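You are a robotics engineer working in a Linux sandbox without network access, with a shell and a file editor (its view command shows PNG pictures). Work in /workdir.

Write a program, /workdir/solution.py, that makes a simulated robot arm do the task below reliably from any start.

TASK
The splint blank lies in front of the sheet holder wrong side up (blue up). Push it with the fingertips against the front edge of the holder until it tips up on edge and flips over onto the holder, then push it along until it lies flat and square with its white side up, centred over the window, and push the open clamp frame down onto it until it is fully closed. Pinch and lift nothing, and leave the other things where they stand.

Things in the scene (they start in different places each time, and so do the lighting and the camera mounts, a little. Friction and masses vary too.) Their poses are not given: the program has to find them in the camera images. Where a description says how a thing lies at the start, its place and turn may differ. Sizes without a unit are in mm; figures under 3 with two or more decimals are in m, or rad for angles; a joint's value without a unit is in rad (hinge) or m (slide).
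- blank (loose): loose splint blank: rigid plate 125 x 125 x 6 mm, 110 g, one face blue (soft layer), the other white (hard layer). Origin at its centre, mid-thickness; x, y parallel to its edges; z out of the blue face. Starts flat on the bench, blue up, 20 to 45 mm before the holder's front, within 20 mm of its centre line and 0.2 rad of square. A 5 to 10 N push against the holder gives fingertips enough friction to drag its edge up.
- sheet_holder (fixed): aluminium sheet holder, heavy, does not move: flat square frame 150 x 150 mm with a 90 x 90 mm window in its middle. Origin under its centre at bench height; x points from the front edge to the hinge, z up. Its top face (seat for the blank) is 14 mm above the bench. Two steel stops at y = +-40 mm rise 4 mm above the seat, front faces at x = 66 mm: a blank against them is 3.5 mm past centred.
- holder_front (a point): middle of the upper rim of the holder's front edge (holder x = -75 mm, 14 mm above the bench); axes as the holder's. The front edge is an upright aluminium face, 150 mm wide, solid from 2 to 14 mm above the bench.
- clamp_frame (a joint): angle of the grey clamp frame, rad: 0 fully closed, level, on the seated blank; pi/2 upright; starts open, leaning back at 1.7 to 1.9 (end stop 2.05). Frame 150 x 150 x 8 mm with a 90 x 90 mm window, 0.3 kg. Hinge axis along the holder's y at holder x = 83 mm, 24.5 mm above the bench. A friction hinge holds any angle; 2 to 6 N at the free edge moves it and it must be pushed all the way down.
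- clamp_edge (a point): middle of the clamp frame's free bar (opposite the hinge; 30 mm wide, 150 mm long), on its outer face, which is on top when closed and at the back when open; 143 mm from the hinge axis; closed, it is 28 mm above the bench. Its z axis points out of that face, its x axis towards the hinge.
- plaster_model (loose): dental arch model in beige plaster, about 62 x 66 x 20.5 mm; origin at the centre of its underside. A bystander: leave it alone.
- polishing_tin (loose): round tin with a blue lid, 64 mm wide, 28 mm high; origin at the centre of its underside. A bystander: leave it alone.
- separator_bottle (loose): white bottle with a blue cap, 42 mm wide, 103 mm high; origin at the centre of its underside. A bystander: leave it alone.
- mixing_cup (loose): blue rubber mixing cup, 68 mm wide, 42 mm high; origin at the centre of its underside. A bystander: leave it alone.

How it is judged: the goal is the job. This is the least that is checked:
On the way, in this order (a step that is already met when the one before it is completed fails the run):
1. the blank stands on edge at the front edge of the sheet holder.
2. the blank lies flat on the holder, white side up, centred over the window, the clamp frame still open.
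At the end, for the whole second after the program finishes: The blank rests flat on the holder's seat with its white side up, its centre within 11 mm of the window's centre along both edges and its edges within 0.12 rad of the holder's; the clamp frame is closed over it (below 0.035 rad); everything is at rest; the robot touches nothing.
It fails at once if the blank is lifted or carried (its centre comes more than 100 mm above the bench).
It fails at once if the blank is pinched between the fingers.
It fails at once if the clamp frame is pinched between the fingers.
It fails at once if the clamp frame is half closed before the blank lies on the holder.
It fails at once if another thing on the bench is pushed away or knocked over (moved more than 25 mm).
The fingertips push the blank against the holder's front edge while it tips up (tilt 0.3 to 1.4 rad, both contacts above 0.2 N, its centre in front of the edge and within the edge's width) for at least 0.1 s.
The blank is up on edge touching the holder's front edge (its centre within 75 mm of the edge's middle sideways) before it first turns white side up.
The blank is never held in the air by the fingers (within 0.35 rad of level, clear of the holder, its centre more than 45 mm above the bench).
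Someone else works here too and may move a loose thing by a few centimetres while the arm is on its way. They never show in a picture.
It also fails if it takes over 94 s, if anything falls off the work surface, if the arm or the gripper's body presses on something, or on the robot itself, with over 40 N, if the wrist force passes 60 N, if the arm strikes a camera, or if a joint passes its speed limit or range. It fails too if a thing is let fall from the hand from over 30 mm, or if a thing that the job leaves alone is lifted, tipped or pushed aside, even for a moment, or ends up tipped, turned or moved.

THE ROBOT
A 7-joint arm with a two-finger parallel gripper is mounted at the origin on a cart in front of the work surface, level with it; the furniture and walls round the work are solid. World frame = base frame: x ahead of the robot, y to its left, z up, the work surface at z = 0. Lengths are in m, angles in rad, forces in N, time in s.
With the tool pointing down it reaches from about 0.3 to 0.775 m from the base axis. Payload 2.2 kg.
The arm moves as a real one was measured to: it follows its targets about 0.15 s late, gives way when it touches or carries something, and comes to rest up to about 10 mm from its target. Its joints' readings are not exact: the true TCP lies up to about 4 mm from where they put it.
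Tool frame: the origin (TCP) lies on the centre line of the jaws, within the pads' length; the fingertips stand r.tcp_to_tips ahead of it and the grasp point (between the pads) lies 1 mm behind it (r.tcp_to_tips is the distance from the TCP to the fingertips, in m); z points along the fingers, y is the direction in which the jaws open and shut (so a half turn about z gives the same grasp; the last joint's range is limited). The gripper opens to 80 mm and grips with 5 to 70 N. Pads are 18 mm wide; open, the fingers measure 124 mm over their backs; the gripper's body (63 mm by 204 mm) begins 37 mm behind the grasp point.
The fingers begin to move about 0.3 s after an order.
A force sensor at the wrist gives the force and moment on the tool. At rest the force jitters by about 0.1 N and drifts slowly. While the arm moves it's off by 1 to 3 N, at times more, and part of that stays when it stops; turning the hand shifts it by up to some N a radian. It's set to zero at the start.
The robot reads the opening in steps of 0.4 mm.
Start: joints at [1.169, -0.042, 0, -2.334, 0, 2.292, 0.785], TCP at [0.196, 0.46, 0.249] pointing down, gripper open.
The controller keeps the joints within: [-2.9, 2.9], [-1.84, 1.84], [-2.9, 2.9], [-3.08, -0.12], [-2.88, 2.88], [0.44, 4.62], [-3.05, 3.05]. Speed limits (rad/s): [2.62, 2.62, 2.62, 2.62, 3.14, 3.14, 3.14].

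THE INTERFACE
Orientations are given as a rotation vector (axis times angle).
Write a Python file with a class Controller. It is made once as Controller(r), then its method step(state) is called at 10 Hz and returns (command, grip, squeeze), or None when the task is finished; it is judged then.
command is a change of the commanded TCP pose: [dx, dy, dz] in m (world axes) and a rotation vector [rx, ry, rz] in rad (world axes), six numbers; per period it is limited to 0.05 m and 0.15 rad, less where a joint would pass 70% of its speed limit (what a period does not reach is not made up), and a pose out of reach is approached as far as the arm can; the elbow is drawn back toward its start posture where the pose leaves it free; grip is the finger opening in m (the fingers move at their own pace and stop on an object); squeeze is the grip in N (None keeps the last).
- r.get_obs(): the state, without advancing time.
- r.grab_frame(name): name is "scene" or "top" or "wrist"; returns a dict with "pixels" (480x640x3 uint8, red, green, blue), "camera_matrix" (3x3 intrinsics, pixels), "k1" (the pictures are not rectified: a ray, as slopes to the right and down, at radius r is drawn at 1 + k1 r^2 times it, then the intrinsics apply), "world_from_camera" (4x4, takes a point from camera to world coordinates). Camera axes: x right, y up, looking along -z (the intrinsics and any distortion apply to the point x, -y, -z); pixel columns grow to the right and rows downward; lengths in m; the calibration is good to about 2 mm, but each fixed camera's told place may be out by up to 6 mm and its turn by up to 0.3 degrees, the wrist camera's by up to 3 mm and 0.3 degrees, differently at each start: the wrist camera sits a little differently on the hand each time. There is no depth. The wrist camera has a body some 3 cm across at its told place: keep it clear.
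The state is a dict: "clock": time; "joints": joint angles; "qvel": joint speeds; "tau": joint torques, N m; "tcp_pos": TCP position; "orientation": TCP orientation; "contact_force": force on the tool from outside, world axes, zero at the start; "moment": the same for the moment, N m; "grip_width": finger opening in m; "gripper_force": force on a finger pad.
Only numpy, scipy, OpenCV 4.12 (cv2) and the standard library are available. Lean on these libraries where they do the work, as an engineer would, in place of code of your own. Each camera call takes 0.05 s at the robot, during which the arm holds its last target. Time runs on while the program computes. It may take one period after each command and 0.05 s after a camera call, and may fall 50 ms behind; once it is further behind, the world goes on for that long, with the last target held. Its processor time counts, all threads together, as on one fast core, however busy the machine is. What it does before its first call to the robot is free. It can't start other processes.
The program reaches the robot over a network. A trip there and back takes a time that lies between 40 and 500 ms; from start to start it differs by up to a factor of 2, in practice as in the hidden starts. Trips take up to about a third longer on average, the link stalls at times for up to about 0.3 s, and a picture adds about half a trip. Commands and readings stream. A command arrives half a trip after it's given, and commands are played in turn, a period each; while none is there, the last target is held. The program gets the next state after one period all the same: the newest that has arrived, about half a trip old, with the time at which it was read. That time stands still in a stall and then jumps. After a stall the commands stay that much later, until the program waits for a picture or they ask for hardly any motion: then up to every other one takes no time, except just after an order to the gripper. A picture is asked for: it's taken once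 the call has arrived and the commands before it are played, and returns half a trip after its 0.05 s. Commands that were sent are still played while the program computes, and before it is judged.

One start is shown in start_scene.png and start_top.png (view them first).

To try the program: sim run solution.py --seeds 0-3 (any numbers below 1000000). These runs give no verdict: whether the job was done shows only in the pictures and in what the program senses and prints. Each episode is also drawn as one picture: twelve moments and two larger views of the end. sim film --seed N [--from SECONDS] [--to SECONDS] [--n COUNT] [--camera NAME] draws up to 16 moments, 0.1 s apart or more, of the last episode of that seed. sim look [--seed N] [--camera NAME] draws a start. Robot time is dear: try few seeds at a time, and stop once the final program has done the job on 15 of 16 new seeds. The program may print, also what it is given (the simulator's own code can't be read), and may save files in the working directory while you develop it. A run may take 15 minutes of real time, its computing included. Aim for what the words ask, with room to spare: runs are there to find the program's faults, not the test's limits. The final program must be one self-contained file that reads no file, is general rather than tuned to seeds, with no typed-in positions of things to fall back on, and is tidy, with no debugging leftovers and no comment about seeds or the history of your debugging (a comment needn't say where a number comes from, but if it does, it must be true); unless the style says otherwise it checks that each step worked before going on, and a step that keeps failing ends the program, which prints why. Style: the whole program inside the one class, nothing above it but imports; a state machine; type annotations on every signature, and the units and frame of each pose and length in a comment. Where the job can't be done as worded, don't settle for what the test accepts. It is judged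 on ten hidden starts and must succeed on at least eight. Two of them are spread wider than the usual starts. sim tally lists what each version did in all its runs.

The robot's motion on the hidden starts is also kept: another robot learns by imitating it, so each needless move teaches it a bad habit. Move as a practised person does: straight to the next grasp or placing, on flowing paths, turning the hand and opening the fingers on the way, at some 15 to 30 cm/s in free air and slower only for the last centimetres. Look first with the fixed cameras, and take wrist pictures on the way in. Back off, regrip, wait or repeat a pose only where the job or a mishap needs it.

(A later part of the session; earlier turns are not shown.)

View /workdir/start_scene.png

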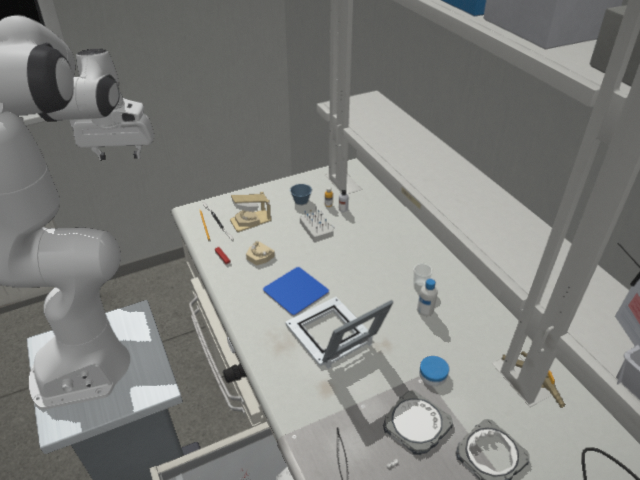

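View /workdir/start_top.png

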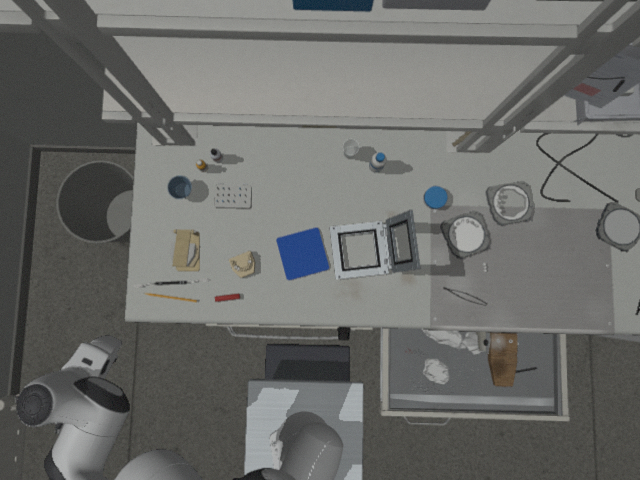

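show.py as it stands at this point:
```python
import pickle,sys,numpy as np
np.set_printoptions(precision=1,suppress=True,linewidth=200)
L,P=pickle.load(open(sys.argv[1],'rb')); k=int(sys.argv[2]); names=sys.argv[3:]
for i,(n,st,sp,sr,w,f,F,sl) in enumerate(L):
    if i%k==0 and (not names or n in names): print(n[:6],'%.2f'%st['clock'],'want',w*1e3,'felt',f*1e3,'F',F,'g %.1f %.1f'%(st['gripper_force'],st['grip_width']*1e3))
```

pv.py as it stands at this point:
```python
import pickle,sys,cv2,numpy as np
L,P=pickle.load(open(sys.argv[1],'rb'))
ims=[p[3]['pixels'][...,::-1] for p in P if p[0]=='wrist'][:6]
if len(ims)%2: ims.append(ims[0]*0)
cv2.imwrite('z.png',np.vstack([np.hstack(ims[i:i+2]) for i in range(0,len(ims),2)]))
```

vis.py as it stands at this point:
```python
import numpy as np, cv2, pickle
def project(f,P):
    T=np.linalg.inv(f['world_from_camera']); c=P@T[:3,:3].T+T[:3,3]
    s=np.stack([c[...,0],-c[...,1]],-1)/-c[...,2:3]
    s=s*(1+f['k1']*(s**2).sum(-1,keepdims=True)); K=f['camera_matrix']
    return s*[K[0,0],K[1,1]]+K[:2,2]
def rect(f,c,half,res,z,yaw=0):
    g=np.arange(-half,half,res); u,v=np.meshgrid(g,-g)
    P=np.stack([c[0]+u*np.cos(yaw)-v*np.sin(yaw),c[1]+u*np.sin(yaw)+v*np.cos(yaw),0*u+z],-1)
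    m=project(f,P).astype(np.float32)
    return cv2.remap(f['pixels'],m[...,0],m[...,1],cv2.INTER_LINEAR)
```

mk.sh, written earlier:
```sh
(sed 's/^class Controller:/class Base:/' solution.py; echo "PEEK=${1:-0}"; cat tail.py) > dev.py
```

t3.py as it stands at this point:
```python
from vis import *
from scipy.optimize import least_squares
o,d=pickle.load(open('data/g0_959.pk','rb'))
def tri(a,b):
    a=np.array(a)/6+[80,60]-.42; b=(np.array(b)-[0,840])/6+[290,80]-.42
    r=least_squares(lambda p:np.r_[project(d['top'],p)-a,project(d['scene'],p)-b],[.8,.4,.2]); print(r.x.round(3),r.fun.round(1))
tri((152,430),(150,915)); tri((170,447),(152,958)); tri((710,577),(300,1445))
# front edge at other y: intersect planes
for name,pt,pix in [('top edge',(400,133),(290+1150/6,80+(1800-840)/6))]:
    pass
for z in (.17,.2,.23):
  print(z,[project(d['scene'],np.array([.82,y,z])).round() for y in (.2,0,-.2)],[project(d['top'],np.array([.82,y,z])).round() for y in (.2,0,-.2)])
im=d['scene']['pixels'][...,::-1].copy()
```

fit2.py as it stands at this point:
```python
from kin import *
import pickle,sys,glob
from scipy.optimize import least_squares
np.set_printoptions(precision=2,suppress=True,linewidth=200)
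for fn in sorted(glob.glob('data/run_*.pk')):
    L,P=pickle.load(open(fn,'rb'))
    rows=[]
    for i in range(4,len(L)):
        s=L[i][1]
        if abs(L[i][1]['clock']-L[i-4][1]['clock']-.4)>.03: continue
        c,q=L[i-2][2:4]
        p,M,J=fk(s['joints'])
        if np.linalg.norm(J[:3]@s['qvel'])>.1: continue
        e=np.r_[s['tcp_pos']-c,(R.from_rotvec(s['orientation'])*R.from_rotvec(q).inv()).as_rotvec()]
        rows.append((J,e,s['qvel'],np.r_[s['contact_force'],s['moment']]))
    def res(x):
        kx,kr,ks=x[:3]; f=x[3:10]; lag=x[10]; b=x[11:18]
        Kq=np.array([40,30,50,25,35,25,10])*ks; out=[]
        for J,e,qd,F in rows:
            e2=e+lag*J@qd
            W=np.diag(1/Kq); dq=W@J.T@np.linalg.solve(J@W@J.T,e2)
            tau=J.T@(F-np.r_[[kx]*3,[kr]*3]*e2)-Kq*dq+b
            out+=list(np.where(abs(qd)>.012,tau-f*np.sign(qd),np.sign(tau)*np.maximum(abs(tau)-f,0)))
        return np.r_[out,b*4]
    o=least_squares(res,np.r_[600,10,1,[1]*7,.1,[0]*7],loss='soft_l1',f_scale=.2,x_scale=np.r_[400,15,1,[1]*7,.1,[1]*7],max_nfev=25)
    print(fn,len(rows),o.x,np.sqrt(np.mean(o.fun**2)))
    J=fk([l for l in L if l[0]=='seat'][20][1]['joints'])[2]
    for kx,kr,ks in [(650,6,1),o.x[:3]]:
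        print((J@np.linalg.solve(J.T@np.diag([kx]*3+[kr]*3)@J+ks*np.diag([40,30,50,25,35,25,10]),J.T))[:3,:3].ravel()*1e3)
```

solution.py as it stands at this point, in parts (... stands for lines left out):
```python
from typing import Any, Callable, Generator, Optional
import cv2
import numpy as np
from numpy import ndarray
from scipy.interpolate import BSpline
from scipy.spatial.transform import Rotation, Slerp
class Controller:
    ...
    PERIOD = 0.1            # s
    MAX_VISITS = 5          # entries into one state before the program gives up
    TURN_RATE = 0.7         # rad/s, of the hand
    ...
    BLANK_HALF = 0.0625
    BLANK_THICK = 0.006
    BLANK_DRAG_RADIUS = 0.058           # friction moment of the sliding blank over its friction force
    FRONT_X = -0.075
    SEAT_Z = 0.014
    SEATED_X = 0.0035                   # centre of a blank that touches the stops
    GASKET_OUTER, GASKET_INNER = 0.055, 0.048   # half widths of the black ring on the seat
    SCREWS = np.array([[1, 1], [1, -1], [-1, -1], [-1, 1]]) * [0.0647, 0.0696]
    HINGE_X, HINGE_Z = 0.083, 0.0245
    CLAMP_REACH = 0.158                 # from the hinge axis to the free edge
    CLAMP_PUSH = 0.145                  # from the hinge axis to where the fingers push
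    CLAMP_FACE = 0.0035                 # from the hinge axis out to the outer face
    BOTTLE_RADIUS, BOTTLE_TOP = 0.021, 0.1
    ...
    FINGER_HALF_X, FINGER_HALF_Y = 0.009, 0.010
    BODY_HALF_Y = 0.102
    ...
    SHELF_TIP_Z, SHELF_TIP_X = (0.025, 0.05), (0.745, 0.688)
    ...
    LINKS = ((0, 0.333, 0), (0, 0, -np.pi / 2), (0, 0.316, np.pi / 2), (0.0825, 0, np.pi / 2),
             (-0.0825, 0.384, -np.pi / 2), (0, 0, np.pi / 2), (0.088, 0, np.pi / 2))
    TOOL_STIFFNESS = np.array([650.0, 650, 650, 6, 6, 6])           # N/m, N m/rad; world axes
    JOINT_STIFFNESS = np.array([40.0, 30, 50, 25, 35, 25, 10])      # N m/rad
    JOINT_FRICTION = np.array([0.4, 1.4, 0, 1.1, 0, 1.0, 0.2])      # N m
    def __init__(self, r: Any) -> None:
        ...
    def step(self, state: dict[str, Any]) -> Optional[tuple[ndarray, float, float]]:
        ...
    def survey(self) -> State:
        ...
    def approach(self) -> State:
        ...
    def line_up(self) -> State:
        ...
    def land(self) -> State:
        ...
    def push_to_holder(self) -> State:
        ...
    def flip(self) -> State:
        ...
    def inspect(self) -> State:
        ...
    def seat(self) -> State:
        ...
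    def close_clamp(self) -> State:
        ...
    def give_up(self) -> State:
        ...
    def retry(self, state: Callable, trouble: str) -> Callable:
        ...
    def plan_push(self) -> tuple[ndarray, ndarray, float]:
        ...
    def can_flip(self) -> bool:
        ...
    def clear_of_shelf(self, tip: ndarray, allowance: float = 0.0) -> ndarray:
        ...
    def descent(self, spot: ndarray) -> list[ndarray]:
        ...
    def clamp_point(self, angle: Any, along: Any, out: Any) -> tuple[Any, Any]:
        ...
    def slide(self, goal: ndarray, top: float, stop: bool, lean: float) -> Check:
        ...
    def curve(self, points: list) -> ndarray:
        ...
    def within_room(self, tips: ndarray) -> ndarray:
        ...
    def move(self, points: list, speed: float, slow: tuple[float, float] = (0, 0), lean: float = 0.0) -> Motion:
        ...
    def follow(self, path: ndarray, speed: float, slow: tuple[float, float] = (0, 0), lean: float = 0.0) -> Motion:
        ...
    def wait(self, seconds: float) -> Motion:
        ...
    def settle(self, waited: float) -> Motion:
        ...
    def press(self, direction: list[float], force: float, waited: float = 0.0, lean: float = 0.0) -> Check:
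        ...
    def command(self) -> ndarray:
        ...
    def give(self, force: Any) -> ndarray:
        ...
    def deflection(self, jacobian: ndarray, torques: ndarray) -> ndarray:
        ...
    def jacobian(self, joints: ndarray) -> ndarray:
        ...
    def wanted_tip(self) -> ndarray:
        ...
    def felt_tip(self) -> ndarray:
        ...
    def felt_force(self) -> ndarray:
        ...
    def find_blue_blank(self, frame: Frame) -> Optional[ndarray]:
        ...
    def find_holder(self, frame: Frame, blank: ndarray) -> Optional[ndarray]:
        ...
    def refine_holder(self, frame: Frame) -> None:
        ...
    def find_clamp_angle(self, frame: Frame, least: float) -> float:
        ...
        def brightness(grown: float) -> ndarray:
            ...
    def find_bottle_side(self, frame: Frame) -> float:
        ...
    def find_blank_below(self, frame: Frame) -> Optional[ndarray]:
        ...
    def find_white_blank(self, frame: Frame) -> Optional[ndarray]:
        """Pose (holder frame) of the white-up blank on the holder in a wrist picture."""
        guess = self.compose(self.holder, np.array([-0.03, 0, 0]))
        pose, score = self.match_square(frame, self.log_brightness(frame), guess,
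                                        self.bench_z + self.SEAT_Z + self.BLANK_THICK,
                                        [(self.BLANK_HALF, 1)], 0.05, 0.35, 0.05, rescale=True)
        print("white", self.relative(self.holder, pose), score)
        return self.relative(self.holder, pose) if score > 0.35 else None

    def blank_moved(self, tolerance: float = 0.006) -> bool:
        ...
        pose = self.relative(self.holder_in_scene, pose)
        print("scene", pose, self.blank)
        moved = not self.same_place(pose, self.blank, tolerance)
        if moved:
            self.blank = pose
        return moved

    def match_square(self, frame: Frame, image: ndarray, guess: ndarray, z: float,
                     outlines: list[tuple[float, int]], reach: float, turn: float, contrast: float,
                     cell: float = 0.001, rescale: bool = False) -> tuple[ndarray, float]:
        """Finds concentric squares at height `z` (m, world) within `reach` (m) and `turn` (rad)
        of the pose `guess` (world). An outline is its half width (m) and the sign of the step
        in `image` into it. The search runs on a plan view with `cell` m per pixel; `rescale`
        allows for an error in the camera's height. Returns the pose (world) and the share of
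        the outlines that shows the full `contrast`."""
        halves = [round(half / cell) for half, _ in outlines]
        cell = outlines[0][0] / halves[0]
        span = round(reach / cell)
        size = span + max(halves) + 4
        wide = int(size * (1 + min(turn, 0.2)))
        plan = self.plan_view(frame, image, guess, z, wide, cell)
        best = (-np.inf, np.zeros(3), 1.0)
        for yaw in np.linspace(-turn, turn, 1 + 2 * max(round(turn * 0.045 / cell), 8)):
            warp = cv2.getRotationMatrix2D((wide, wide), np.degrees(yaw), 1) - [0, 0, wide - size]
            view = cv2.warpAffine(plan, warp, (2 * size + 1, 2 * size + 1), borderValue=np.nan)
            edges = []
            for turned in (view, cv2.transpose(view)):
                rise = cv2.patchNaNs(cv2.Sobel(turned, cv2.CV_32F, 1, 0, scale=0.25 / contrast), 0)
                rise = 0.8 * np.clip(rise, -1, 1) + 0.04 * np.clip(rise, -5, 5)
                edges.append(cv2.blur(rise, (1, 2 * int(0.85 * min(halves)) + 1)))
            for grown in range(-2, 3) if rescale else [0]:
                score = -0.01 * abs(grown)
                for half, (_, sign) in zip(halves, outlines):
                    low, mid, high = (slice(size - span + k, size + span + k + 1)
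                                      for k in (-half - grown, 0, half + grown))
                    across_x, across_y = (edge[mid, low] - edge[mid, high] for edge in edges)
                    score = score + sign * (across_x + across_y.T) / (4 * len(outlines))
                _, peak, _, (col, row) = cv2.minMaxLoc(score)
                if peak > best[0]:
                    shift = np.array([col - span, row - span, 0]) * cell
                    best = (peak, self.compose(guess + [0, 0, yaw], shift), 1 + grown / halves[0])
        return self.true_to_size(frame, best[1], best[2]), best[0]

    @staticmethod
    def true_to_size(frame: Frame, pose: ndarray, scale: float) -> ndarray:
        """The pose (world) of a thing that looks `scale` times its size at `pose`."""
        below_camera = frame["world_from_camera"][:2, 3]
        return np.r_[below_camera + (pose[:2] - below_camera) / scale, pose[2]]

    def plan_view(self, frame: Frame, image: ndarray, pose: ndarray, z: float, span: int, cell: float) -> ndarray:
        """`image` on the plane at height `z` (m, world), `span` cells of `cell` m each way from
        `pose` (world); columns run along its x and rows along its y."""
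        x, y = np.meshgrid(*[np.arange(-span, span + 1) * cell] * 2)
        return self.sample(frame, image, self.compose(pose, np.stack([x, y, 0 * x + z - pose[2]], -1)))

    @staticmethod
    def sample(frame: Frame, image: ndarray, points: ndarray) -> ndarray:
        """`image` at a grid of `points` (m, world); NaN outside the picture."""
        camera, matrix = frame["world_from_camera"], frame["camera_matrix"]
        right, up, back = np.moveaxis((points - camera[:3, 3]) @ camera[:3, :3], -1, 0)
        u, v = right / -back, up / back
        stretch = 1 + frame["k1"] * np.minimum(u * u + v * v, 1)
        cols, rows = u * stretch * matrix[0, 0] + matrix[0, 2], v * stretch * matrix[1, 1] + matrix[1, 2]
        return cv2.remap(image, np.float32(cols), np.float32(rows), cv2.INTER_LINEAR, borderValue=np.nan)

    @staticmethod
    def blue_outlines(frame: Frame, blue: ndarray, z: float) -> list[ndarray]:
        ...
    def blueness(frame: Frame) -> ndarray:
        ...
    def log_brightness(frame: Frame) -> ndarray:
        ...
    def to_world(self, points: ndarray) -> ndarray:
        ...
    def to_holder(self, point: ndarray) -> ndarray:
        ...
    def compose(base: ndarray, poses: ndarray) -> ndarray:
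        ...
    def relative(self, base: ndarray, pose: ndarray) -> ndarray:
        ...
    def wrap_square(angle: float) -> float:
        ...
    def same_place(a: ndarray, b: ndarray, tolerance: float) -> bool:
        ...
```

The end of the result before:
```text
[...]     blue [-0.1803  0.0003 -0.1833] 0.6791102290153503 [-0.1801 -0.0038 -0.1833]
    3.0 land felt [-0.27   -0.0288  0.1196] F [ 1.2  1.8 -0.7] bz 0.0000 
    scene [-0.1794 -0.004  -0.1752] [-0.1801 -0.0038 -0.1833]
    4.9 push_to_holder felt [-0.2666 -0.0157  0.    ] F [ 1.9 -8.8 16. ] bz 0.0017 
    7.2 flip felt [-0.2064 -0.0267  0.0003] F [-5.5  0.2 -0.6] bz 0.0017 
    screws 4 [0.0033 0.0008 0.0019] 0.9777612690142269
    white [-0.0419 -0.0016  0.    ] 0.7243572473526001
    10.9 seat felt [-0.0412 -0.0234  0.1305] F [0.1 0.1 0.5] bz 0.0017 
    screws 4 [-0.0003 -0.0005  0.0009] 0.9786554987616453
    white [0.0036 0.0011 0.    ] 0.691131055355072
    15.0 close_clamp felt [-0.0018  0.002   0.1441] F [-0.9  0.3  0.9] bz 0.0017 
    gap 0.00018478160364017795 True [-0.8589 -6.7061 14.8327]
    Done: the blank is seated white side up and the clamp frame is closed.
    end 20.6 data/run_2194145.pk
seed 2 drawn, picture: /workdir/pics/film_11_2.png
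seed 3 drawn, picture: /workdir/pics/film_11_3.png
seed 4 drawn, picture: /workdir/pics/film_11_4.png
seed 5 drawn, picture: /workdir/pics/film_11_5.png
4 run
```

```bash
cd /workdir; python3 show.py data/run_2194111.pk 1 seat | sed -n '10,32p'; echo;  python3 show.py data/run_2194093.pk 1 seat | sed -n '10,32p'; python3 pv.py data/run_2194111.pk; sim tally | tail -4
```

View /workdir/z.png

```text
seat 11.03 want [-41.7  -0.8  24.5] felt [-44.6  -4.8  49.1] F [-0.9  0.3  0.4] g 0.0 0.4
seat 11.12 want [-41.8  -0.9  20.6] felt [-44.2  -4.   34.2] F [ 0.3 -0.1  0.1] g 0.0 0.4
seat 11.22 want [-41.8  -1.1  16.7] felt [-43.9  -3.3  25. ] F [ 0.3 -0.4 -0.3] g 0.0 0.4
seat 11.32 want [-41.8  -1.2  14.1] felt [-43.8  -2.6  20.6] F [ 0.2 -0.2 -1. ] g 0.0 0.4
seat 11.43 want [-41.8  -1.2  14.1] felt [-43.8  -1.8  20.1] F [-0.1 -2.7  7.4] g 4.0 0.4
seat 11.53 want [-41.8  -1.2  14.1] felt [-43.8  -1.6  20.1] F [-0.  -1.8  6.2] g 3.3 0.4
seat 11.62 want [-40.5  -1.2  14.1] felt [-43.7  -1.4  20. ] F [ 0.1 -2.1  7.7] g 3.9 0.4
seat 11.72 want [-37.4  -1.4  14. ] felt [-43.7  -1.3  20. ] F [-0.1 -2.   7.5] g 3.9 0.4
seat 11.82 want [-32.4  -1.6  13.9] felt [-43.7  -1.3  20. ] F [-0.7 -2.1  8. ] g 4.0 0.4
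seat 11.93 want [-26.6  -1.9  13.8] felt [-43.5  -1.2  20. ] F [-1.8 -0.9  7.6] g 3.5 0.4
seat 12.03 want [-20.7  -2.2  13.6] felt [-41.6  -1.1  20. ] F [-1.8 -0.1  6.5] g 3.3 0.4
seat 12.12 want [-14.9  -2.5  13.5] felt [-36.4  -0.8  20. ] F [-2.2 -0.2  6.1] g 3.3 0.4
seat 12.22 want [-9.1 -2.7 13.4] felt [-29.4  -0.7  20. ] F [-1.4 -0.2  6.1] g 3.4 0.4
seat 12.32 want [-3.3 -3.  13.3] felt [-22.8  -0.5  20. ] F [-2.4 -0.2  7.8] g 3.5 0.4
seat 12.43 want [ 2.5 -3.  13.3] felt [-17.   -0.2  20. ] F [-1.6 -0.4  7. ] g 3.6 0.4
seat 12.53 want [ 7.6 -3.  13.3] felt [-11.6  -0.3  20. ] F [-1.2  0.5  6.6] g 3.4 0.4
seat 12.62 want [10.7 -3.  13.3] felt [-6.  -0.4 20. ] F [-2.  0.  7.] g 3.3 0.4
seat 12.72 want [12.  -3.  13.3] felt [-0.1 -0.4 20. ] F [-2.3 -0.3  6.7] g 3.4 0.4
seat 12.82 want [12.  -3.  13.3] felt [ 1.4 -0.5 20.1] F [-5.9  0.1  6.5] g 3.3 0.4
seat 12.93 want [11.1 -3.  16.1] felt [ 1.5 -0.5 20.1] F [-6.6 -0.7  7.5] g 3.8 0.4
seat 13.03 want [ 9.4 -3.  23.1] felt [ 1.5 -0.5 20.1] F [-6.8 -0.4  7.5] g 3.7 0.4
seat 13.12 want [ 7.1 -2.8 34.5] felt [ 1.5 -0.5 20.1] F [-6.4 -0.3  7.5] g 3.8 0.4
seat 13.22 want [ 4.8 -2.6 50.2] felt [ 1.6 -0.4 20.2] F [-1.9  0.5  1.6] g 1.0 0.4

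seat 11.36 want [-43.4  10.4  27.4] felt [-48.1   4.7  47.1] F [-0.9  0.1  0.6] g 0.0 0.4
seat 11.46 want [-43.4  10.2  23.5] felt [-47.1   4.6  33.2] F [ 0.1 -1.7 -0.7] g 0.0 0.4
seat 11.56 want [-43.5  10.1  19.6] felt [-46.1   4.9  25.3] F [-0.5 -0.7 -0.2] g 0.0 0.4
seat 11.66 want [-43.5  10.   17.1] felt [-45.4   6.6  24.2] F [0.2 0.  1.8] g 0.5 0.4
seat 11.76 want [-43.5  10.   17.1] felt [-45.5   6.8  24. ] F [-0.4 -1.6  5.5] g 2.8 0.4
seat 11.86 want [-43.5  10.   17.1] felt [-45.5   6.9  24. ] F [-0.5 -2.1  7.9] g 4.1 0.4
seat 11.96 want [-42.2   9.8  17.1] felt [-45.5   6.9  24.1] F [-1.  -2.4  8.8] g 4.5 0.4
seat 12.06 want [-39.    9.3  17.1] felt [-45.5   7.   24.1] F [-0.5 -2.4  8.7] g 4.2 0.4
seat 12.16 want [-33.9   8.5  17.1] felt [-45.4   7.   24.2] F [-0.9 -1.9  7.7] g 3.8 0.4
seat 12.26 want [-28.    7.7  17.1] felt [-45.    7.1  24.3] F [-2.4 -1.1  7.4] g 3.3 0.4
seat 12.36 want [-22.1   6.8  17.1] felt [-42.5   8.2  24.2] F [-2.8 -0.3  7.2] g 3.6 0.4
seat 12.46 want [-16.3   5.9  17.1] felt [-37.    9.1  24.2] F [-2.   0.2  5.9] g 3.0 0.4
seat 12.56 want [-10.4   5.1  17.2] felt [-29.6   9.   24.2] F [-1.9  1.1  7.5] g 3.5 0.4
seat 12.66 want [-4.5  4.3 17.2] felt [-22.9   8.4  24.2] F [-2.   0.2  7.7] g 3.5 0.4
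seat 12.76 want [ 1.4  4.1 17.2] felt [-17.4   7.7  24.2] F [-1.9  0.3  7. ] g 3.5 0.4
seat 12.86 want [ 6.6  4.1 17.2] felt [-11.9   6.9  24.2] F [-2.3  0.   6.7] g 3.4 0.4
seat 12.96 want [ 9.9  4.1 17.2] felt [-6.1  6.1 24.2] F [-2.3  1.   7.2] g 3.4 0.4
seat 13.06 want [11.2  4.1 17.2] felt [-0.7  5.6 24.2] F [-3.8  0.2  8. ] g 3.8 0.4
seat 13.16 want [11.2  4.1 17.2] felt [ 0.9  5.9 24.1] F [-6.5 -1.7  9.2] g 4.6 0.4
seat 13.26 want [10.4  4.1 19.9] felt [ 1.   5.9 24.2] F [-7.2 -1.4  8.4] g 4.3 0.4
seat 13.36 want [ 8.7  4.  26.7] felt [ 1.   5.9 24.2] F [-7.5 -1.   8.9] g 4.2 0.4
seat 13.46 want [ 6.5  3.9 37.7] felt [ 1.   5.9 24.2] F [-7.1 -0.7  8.3] g 4.0 0.4
seat 13.56 want [ 4.2  3.6 53. ] felt [ 0.9  5.9 24.4] F [-3.9  0.1  2.8] g 1.8 0.4
version 4, dev.py: 1 runs, on seeds 0; peak wrist force 21 N, highest fall 14 mm, largest shift of a thing to be left alone 0 mm
version 5, dev.py: 3 runs, on seeds 0-2; peak wrist force 21 N, highest fall 16 mm, largest shift of a thing to be left alone 0 mm
version 6, dev.py: 4 runs, on seeds 2-5; peak wrist force 20 N, highest fall 17 mm, largest shift of a thing to be left alone 0 mm
The program as it stands hasn't run.
```

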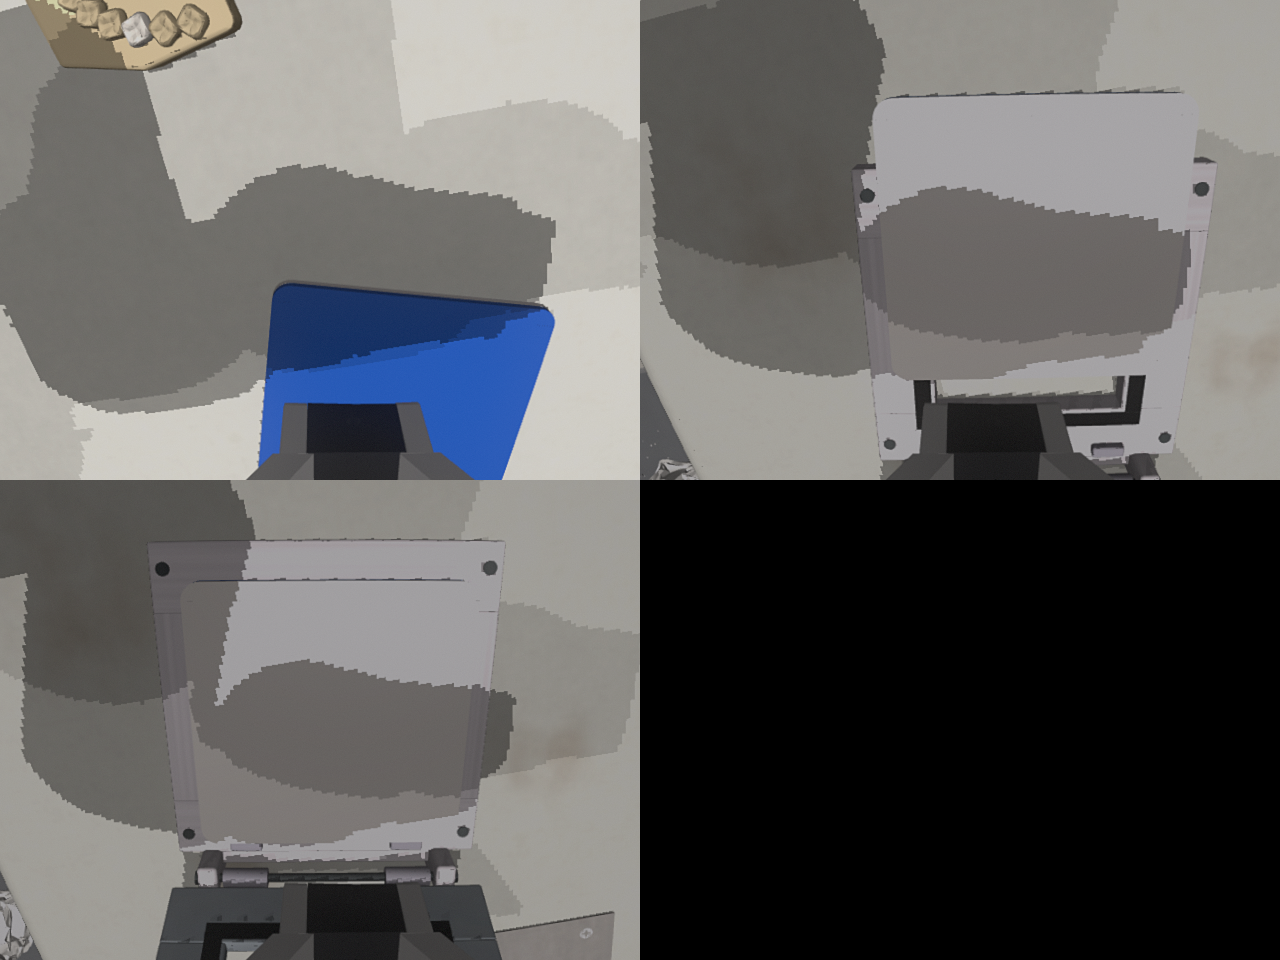

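```bash
cd /workdir; cat > t5.py <<'E'
from vis import *
import glob
rows=[]
for fn in ['data/run_2194111.pk','data/run_2194145.pk','data/run_2194093.pk']:
  L,P=pickle.load(open(fn,'rb'))
  for p in [p for p in P if p[0]=='wrist'][2:3]:
    h=p[4]; a=rect(p[3],h[:2],0.09,0.0004,0.02+p[5],h[2])
    g=np.log(a.astype(np.float32)+10); g=cv2.GaussianBlur(g,(0,0),1)
    gy=cv2.blur(np.clip(cv2.Sobel(g,5,0,1)/4,-.04,.04),(31,1))
    ch=cv2.GaussianBlur(g[...,2]-g[...,1],(0,0),1.5)
    rows.append(np.hstack([a[...,::-1],np.clip(128+gy[...,::-1]*5000,0,255),np.repeat(np.clip(128+(ch-np.median(ch))*2500,0,255)[...,None],3,2)]))
cv2.imwrite('z.png',np.vstack(rows).astype(np.uint8))
E
python3 t5.py
```

View /workdir/z.png

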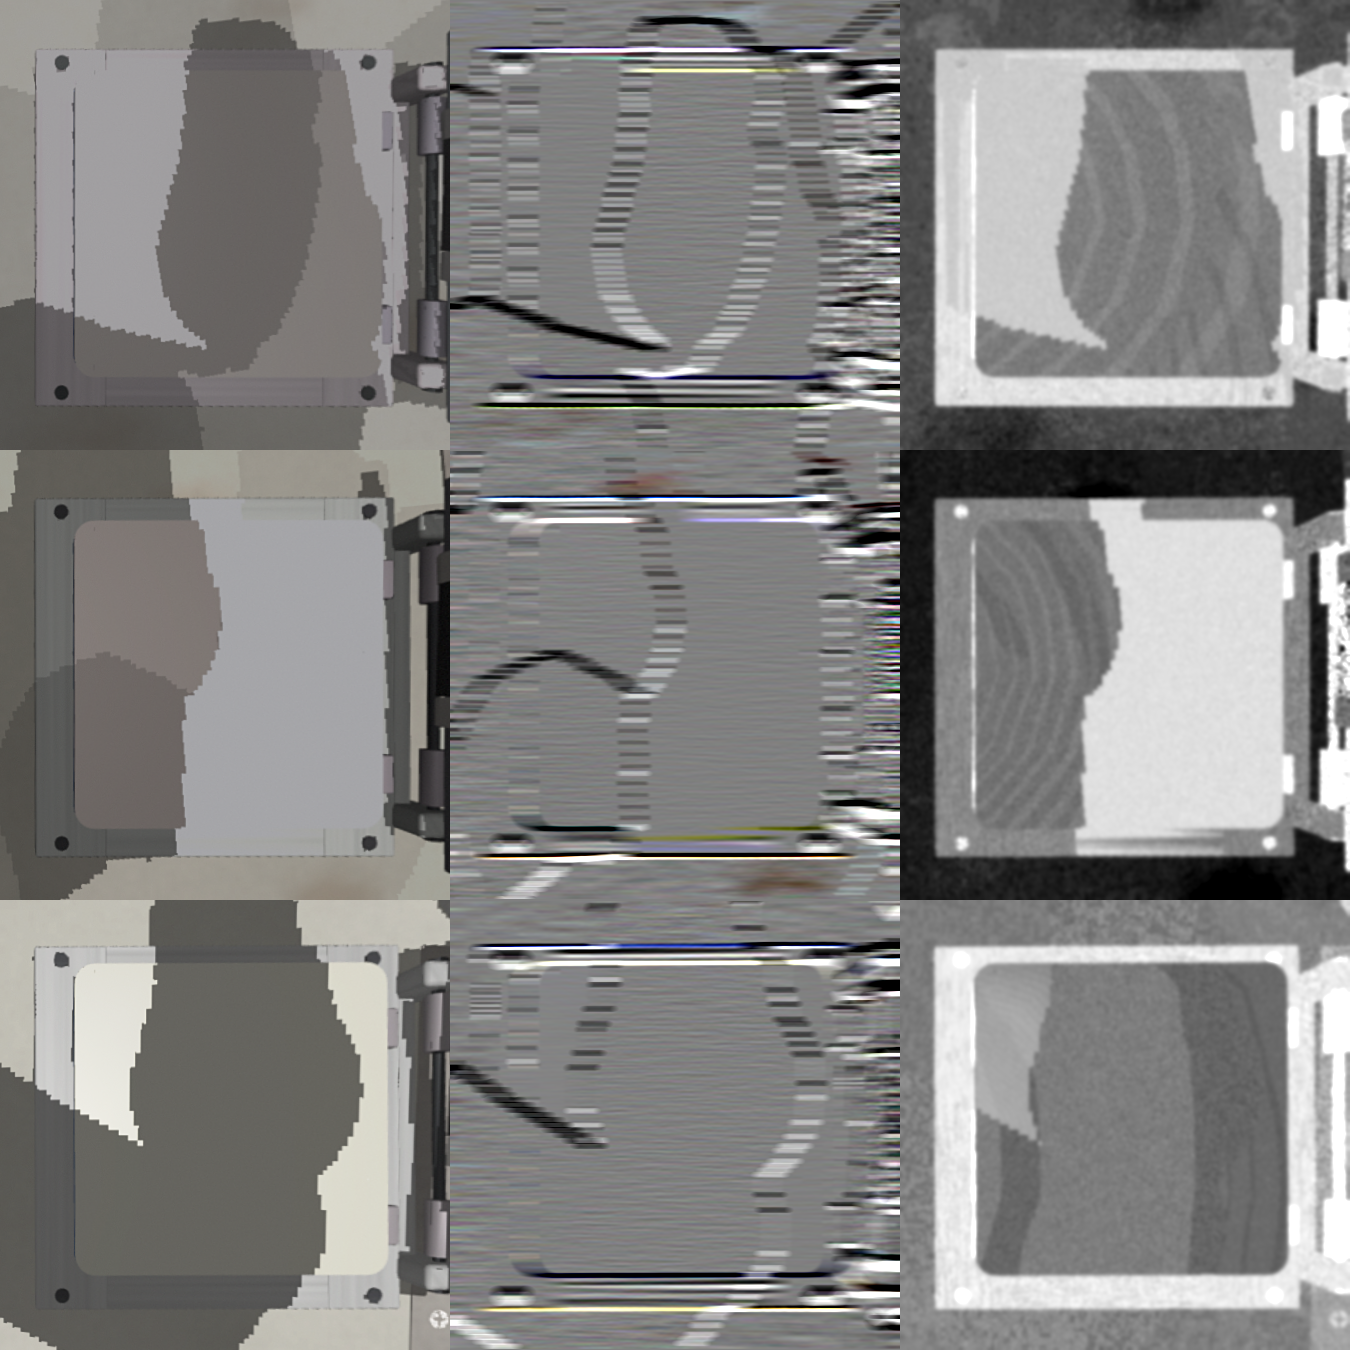

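```bash
cd /workdir; python3 - <<'E'
s=open('solution.py').read()
a=s.index("    def match_square("); b=s.index("    @staticmethod\n    def true_to_size")
s=s[:a]+'''    def match_square(self, frame: Frame, image: ndarray, guess: ndarray, z: float,
                     outlines: list[tuple[float, int]], reach: float, turn: float, contrast: float,
                     cell: float = 0.001, rescale: bool = False) -> tuple[ndarray, float]:
        """Finds concentric squares at height `z` (m, world) within `reach` (m) and `turn` (rad)
        of the pose `guess` (world). An outline is its half width (m) and the sign of the step
        in `image` into it (see `side_evidence`). The search runs on a plan view with `cell` m
        per pixel; `rescale` allows for an error in the camera's height. Returns the pose (world)
        and the share of the outlines that shows the full `contrast`."""
        halves = [round(half / cell) for half, _ in outlines]
        cell = outlines[0][0] / halves[0]
        span = round(reach / cell)
        size = span + max(halves) + 5
        wide = int(size * (1 + min(turn, 0.2)))
        plan = self.plan_view(frame, image, guess, z, wide, cell) / contrast
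        best = (-np.inf, np.zeros(3), 1.0)
        for yaw in np.linspace(-turn, turn, 1 + 2 * max(round(turn * 0.045 / cell), 8)):
            warp = cv2.getRotationMatrix2D((wide, wide), np.degrees(yaw), 1) - [0, 0, wide - size]
            view = cv2.warpAffine(plan, warp, (2 * size + 1, 2 * size + 1), borderValue=[np.nan] * 4)
            sides = [self.side_evidence(turned, min(halves), outlines[0][1] == 0)
                     for turned in (view, cv2.transpose(view))]
            for grown in range(-3, 3) if rescale else [0]:
                score = -0.005 * abs(grown)
                for half, (_, sign) in zip(halves, outlines):
                    low, mid, high = (slice(size - span + k, size + span + k + 1)
                                      for k in (-half - grown, 0, half + grown))
                    across_x, across_y = (first[mid, low] + second[mid, high] for first, second in sides)
                    score = score + (sign or 1) * (across_x + across_y.T) / (4 * len(outlines))
                _, peak, _, (col, row) = cv2.minMaxLoc(score)
                if peak > best[0]:
                    shift = np.array([col - span, row - span, 0]) * cell
                    best = (peak, self.compose(guess + [0, 0, yaw], shift), 1 + grown / halves[0])
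        return self.true_to_size(frame, best[1], best[2]), best[0]

    @staticmethod
    def side_evidence(view: ndarray, half: int, plain: bool) -> tuple[ndarray, ndarray]:
        """How well each pixel of `view` fits the middle of the left side, and of the right side,
        of a square `half` pixels in half width: by a step up into it or, if it is `plain`, by a
        step of either sign in any channel with no other step just inside."""
        rise = cv2.patchNaNs(cv2.Sobel(view, cv2.CV_32F, 1, 0, scale=0.25), 0)
        if plain:
            rise = cv2.max(*cv2.split(np.abs(cv2.blur(rise, (1, 7)))))
        rise = 0.8 * np.clip(rise, -1, 1) + 0.04 * np.clip(rise, -5, 5)
        side = cv2.blur(rise, (1, 2 * int(0.85 * half) + 1))
        if not plain:
            return side, -side
        band = cv2.blur(side, (11, 1))
        return side - np.roll(band, -8, axis=1), side - np.roll(band, 8, axis=1)

'''+s[b:]
s=s.replace("borderValue=np.nan)\n\n    @staticmethod\n    def blue_out","borderValue=[np.nan] * 4)\n\n    @staticmethod\n    def blue_out")
s=s.replace("""        pose, score = self.match_square(frame, self.log_brightness(frame), guess,
                                        self.bench_z + self.SEAT_Z + self.BLANK_THICK,
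                                        [(self.BLANK_HALF, 1)], 0.05, 0.35, 0.05, rescale=True)
""","""        _, green, blue = cv2.split(cv2.log(cv2.GaussianBlur(np.float32(frame["pixels"]), (0, 0), 1.0) + 10))
        shade_and_tint = cv2.merge([green, 2 * (blue - green)])
        pose, score = self.match_square(frame, shade_and_tint, guess, self.bench_z + self.SEAT_Z + self.BLANK_THICK,
                                        [(self.BLANK_HALF, 0)], 0.05, 0.35, 0.05, rescale=True)
""")
open('solution.py','w').write(s)
E
cat > t6.py <<'E'
import pickle,time,numpy as np,cv2,glob,sys
from solution import Controller
np.set_printoptions(precision=4,suppress=True,linewidth=200)
o,d=pickle.load(open('data/g0_959.pk','rb'))
class Rb:
    tcp_to_tips=.008
    def get_obs(s): return o
c=Controller(Rb()); T=[]
for fn in sorted(glob.glob('data/run_*.pk')):
  L,P=pickle.load(open(fn,'rb')); print(fn)
  for p in [p for p in P if p[0]=='wrist' and p[1]=='inspect'][:2]:
    c.holder=p[4];c.bench_z=p[5];t=time.time();c.refine_holder(p[3]);r=c.find_white_blank(p[3]);T.append(time.time()-t)
  p=[p for p in P if p[0]=='wrist'][0]; c.holder=p[4]; print('neg',end=' ');c.find_white_blank(p[3])
print(np.median(T))
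E
OMP_NUM_THREADS=1 python3 t6.py | grep -v screws
```

```text
data/run_2187068.pk
white [-0.0421  0.0071  0.    ] 0.8155849575996399
white [-0.0101  0.0049  0.2844] 0.747834324836731
neg white [-0.0692  0.0039 -0.0219] 0.17567911744117737
data/run_2192009.pk
white [-0.0411  0.003   0.    ] 0.8335338830947876
white [0.0033 0.005  0.    ] 0.839885413646698
neg white [-0.085  -0.0125 -0.2406] 0.054915301501750946
data/run_2192226.pk
white [-0.0411  0.0071  0.    ] 0.8222984075546265
white [0.0012 0.0071 0.    ] 0.7820443511009216
neg white [-0.0707 -0.0083 -0.0437] 0.1781189739704132
data/run_2192292.pk
white [-0.0438  0.0012  0.    ] 0.8484328985214233
white [0.0036 0.0083 0.    ] 0.8704286217689514
neg white [-0.0802  0.0092 -0.0219] 0.19924193620681763
data/run_2194093.pk
white [-0.0431  0.001   0.    ] 0.8071361184120178
white [0.0033 0.003  0.    ] 0.8295501470565796
neg white [-0.0907 -0.0219 -0.3281] 0.04236772283911705
data/run_2194111.pk
white [-0.0418 -0.0016  0.    ] 0.7649298310279846
white [0.0036 0.0011 0.    ] 0.651279866695404
neg white [-0.0879 -0.0175 -0.35  ] 0.09860031306743622
data/run_2194131.pk
white [-0.0418  0.0022  0.    ] 0.8493629693984985
white [ 0.0036 -0.0019  0.    ] 0.867732584476471
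neg white [-0.0802  0.0092 -0.0219] 0.1992650032043457
data/run_2194145.pk
white [-0.0419 -0.0026  0.    ] 0.8094788789749146
white [0.0036 0.0011 0.    ] 0.7918308973312378
neg white [-0.0914 -0.0238 -0.3281] 0.04238450527191162
0.32942628860473633
```

```bash
cd /workdir; sh mk.sh 0; sim run dev.py --seeds 6-11 | grep -v -e survey -e drawn
```

```text
seed 6: ran (21.97 s, 0.31 s of it while the program computed)
  peaks (forces smoothed over 0.04 s; joint_speed as a share of its limit): {'wrist_N': 21.62, 'joint_speed': 0.28}
  printed:
    holder [ 0.5058 -0.2348 -1.6323] 0.5949853658676147
    clamp [1.77] 0.27635208
    bottle -0.07923342676613941 0.24717096152093232 0.010632552206516266
    0.5 approach felt [-0.6734 -0.3529  0.2403] F [-0.1 -0.3 -0. ] bz 0.0000 trip 0.07
    blue [-0.159   0.0043 -0.0561] 0.6684678196907043 [-0.1575  0.0025 -0.0561]
    3.2 land felt [-0.266  -0.0268  0.1431] F [-1.   0.   0.6] bz 0.0000 
    scene [-0.1573  0.0025 -0.052 ] [-0.1575  0.0025 -0.0561]
    5.2 push_to_holder felt [-0.2412  0.0013  0.    ] F [ 1.3 -9.6 16.6] bz 0.0015 
    6.6 flip felt [-0.2086 -0.0048  0.0005] F [-5.9  0.1 -0.7] bz 0.0015 
    screws 3 [ 0.0032 -0.0016  0.0152] 0.9948084739068149
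    white [-0.0431  0.005   0.    ] 0.7755245566368103
    10.3 seat felt [-0.0427  0.0015  0.1306] F [ 0.5 -0.3  0.2] bz 0.0015 
    screws 4 [-0.0004 -0.0003  0.0009] 0.9953189292120571
    white [0.0033 0.002  0.    ] 0.5854746103286743
    14.6 close_clamp felt [-0.0006  0.0037  0.1324] F [0.9 0.2 1.1] bz 0.0015 
    gap 0.00014562034863949136 True [-2.3243 -6.7299 16.5153]
    Done: the blank is seated white side up and the clamp frame is closed.
    end 20.5 data/run_2195773.pk
seed 7: ran (21.52 s, 0.29 s of it while the program computed)
  peaks (forces smoothed over 0.04 s; joint_speed as a share of its limit): {'wrist_N': 19.22, 'joint_speed': 0.23}
  printed:
    holder [ 0.5583 -0.151  -1.6792] 0.7604385614395142
    clamp [1.8] 0.30000004
    bottle 0.03563846895219172 0.18256048935758787 0.011809769086539745
    0.4 approach felt [-0.5672 -0.4271  0.2403] F [-0.1  0.1  0.1] bz 0.0000 trip 0.04
    blue [-0.1718  0.0145  0.1272] 0.6542397737503052 [-0.1742  0.0149  0.1272]
    3.0 land felt [-0.2628  0.0178  0.1175] F [ 1.3  0.4 -0.9] bz 0.0000 
    scene [-0.1744  0.015   0.1189] [-0.1742  0.0149  0.1272]
    4.8 push_to_holder felt [-0.2606  0.0263  0.    ] F [ 2.  -7.4 14.9] bz 0.0020 
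    6.3 flip felt [-0.2086  0.032   0.0003] F [-5.9 -0.8  0.3] bz 0.0020 
    screws 2
    white [-0.0391  0.0121  0.    ] 0.810920774936676
    10.0 seat felt [-0.0406  0.0363  0.1298] F [-0.6 -0.3 -0. ] bz 0.0020 
    screws 4 [ 0.0032 -0.0012  0.0038] 0.9851347944888685
    white [0.0023 0.001  0.    ] 0.8085049986839294
    14.2 close_clamp felt [-0.0039  0.0058  0.1094] F [0.1 0.5 1.7] bz 0.0020 
    gap -0.00018265262835408247 True [ 0.2715 -6.2043 14.8572]
    Done: the blank is seated white side up and the clamp frame is closed.
    end 20.1 data/run_2195809.pk
seed 8: ran (20.87 s, 0.23 s of it while the program computed)
  peaks (forces smoothed over 0.04 s; joint_speed as a share of its limit): {'wrist_N': 25.24, 'joint_speed': 0.37}
  printed:
    holder [ 0.4668 -0.2313 -1.4553] 0.7854461669921875
    clamp [1.65] 0.30000004
    bottle 0.014315039138476275 0.2865175550292113 0.011422057636082172
    0.4 approach felt [-0.7171 -0.1904  0.2403] F [-0.1 -0.1 -0. ] bz 0.0000 trip 0.04
    blue [-0.1593 -0.0011 -0.0525] 0.634673535823822 [-0.1604 -0.0041 -0.0525]
    2.9 land felt [-0.2847 -0.0451  0.1462] F [ 1.5  0.3 -0.3] bz 0.0000 
    scene [-0.1604 -0.0041 -0.0494] [-0.1604 -0.0041 -0.0525]
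    4.9 push_to_holder felt [-0.2457 -0.0225  0.    ] F [ 0.1 -7.7 18.7] bz 0.0009 
    6.2 flip felt [-0.2103 -0.0199  0.0015] F [-7.5 -1.3  7.2] bz 0.0009 
    screws 4 [ 0.0019 -0.0008 -0.001 ] 0.9916687630065589
    white [-0.0401  0.001   0.    ] 0.8535390496253967
    9.9 seat felt [-0.0424 -0.0173  0.1307] F [-0.  -0.3  0.5] bz 0.0009 
    screws 4 [ 0.0001 -0.0006  0.0009] 0.9898096707545458
    white [0.0033 0.001  0.    ] 0.8340988755226135
    14.0 close_clamp felt [0.0006 0.0048 0.1268] F [ 0.2 -0.6  0.4] bz 0.0009 
    gap 0.0004988660288727589 True [-3.2956 -6.6942 15.811 ]
    Done: the blank is seated white side up and the clamp frame is closed.
    end 19.5 data/run_2195878.pk
seed 9: ran (20.99 s, 0.26 s of it while the program computed)
  peaks (forces smoothed over 0.04 s; joint_speed as a share of its limit): {'wrist_N': 23.11, 'joint_speed': 0.33}
  printed:
    holder [ 0.4758 -0.2469 -1.4651] 0.7399163246154785
    clamp [1.67] 0.29172707
    bottle -0.03834302764430344 0.3051943237455348 0.011266595683991909
    0.4 approach felt [-0.7317 -0.2047  0.2403] F [ 0.1  0.  -0.3] bz 0.0000 trip 0.05
    blue [-0.1603  0.0121  0.1902] 0.5944170951843262 [-0.164   0.0155  0.1683]
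    3.0 land felt [-0.2651  0.0194  0.1248] F [ 0.6  0.2 -1.1] bz 0.0000 
    scene [-0.164   0.0155  0.1724] [-0.164   0.0155  0.1683]
    4.8 push_to_holder felt [-0.2513  0.0238  0.    ] F [-0.5 -8.1 17.1] bz 0.0012 
    6.3 flip felt [-0.2108  0.0402  0.0019] F [-8.6 -3.5  6.9] bz 0.0012 
    screws 2
    white [-0.0387  0.0183 -0.0219] 0.8269403576850891
    10.0 seat felt [-0.0411  0.0433  0.1305] F [-0.4 -0.3 -0.2] bz 0.0012 
    screws 4 [ 0.0021 -0.0018  0.0084] 0.989844331071295
    white [0.0033 0.002  0.    ] 0.6407520174980164
    14.1 close_clamp felt [-0.0035  0.0035  0.144 ] F [-0.3  0.4  1.4] bz 0.0012 
    gap 0.00030536758514988077 True [-2.6282 -4.9464 14.7259]
    Done: the blank is seated white side up and the clamp frame is closed.
    end 19.6 data/run_2195890.pk
seed 10: ran (21.04 s, 0.22 s of it while the program computed)
  peaks (forces smoothed over 0.04 s; joint_speed as a share of its limit): {'wrist_N': 20.22, 'joint_speed': 0.25}
  printed:
    holder [ 0.5126 -0.1358 -1.7109] 0.6624912023544312
    clamp [1.75] 0.30000004
    bottle 0.06626549390721559 0.2500446833912367 0.012059124186635017
    0.4 approach felt [-0.5447 -0.3976  0.2403] F [-0.1 -0.  -0. ] bz 0.0000 trip 0.05
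    blue [-0.164  -0.0142  0.1341] 0.6580477356910706 [-0.17   -0.015   0.1122]
    2.7 land felt [-0.2688 -0.0511  0.1358] F [ 0.8  0.6 -1.3] bz 0.0000 
    scene [-0.1699 -0.0153  0.1313] [-0.17   -0.015   0.1122]
    4.6 push_to_holder felt [-0.2517 -0.0301  0.    ] F [ 4.3 -8.2 16.4] bz 0.0015 
    6.1 flip felt [-0.211  -0.0101  0.0005] F [-7.3 -2.2  6.4] bz 0.0015 
    screws 4 [ 0.0023 -0.0012  0.0056] 0.9796340227483681
    white [-0.0428 -0.0039  0.    ] 0.8394736647605896
    9.8 seat felt [-0.0455 -0.0082  0.1302] F [0.5 0.4 0.6] bz 0.0015 
    screws 4 [-0.0001  0.     -0.0029] 0.9786591589640978
    white [0.0036 0.0022 0.    ] 0.8139438033103943
    14.0 close_clamp felt [-0.0012  0.0038  0.1295] F [-0.8 -1.1  0.2] bz 0.0015 
    gap 0.00012428767903368068 True [ 0.5206 -5.3771 13.3946]
    Done: the blank is seated white side up and the clamp frame is closed.
    end 19.7 data/run_2196313.pk
seed 11: ran (22.63 s, 0.22 s of it while the program computed)
  peaks (forces smoothed over 0.04 s; joint_speed as a share of its limit): {'wrist_N': 18.46, 'joint_speed': 0.39}
  printed:
    holder [ 0.6102 -0.2129 -1.7581] 0.744019627571106
    clamp [1.79] 0.15536979
    bottle -0.06857426149421136 0.13570275606345103 0.011316119693219662
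    0.5 approach felt [-0.583  -0.5329  0.2403] F [ 0.1 -0.2  0.1] bz 0.0000 trip 0.08
    blue [-0.1759  0.03   -0.1458] 0.6579391360282898 [-0.1779  0.016  -0.1458]
    scene [-0.1778  0.0171 -0.1489] [-0.1779  0.016  -0.1458]
    3.5 land felt [-0.2634  0.0025  0.1181] F [0.6 1.3 1.8] bz 0.0000 
    scene [-0.1777  0.0173 -0.1468] [-0.1779  0.016  -0.1458]
    5.6 push_to_holder felt [-0.2604  0.0271  0.    ] F [ 2.3 -9.9 15.4] bz 0.0025 
    7.4 flip felt [-0.2117  0.0071  0.0003] F [-7.9  1.9 -0.4] bz 0.0025 
    screws 3 [ 0.0028 -0.0036 -0.0016] 0.9785884553554075
    white [-0.0418  0.0061  0.    ] 0.9431410431861877
    11.1 seat felt [-0.0464  0.0117  0.1297] F [-0.1 -0.5  0.2] bz 0.0025 
    screws 4 [-0.0006 -0.0004  0.0028] 0.9805179877843669
    white [0.0036 0.0001 0.    ] 0.9168466329574585
    15.4 close_clamp felt [-0.0032  0.0034  0.1428] F [ 0.1 -1.  -0.7] bz 0.0025 
    gap -0.00039147266249716164 True [-0.6264 -7.1247 14.2422]
    Done: the blank is seated white side up and the clamp frame is closed.
    end 21.3 data/run_2196440.pk
6 run
```

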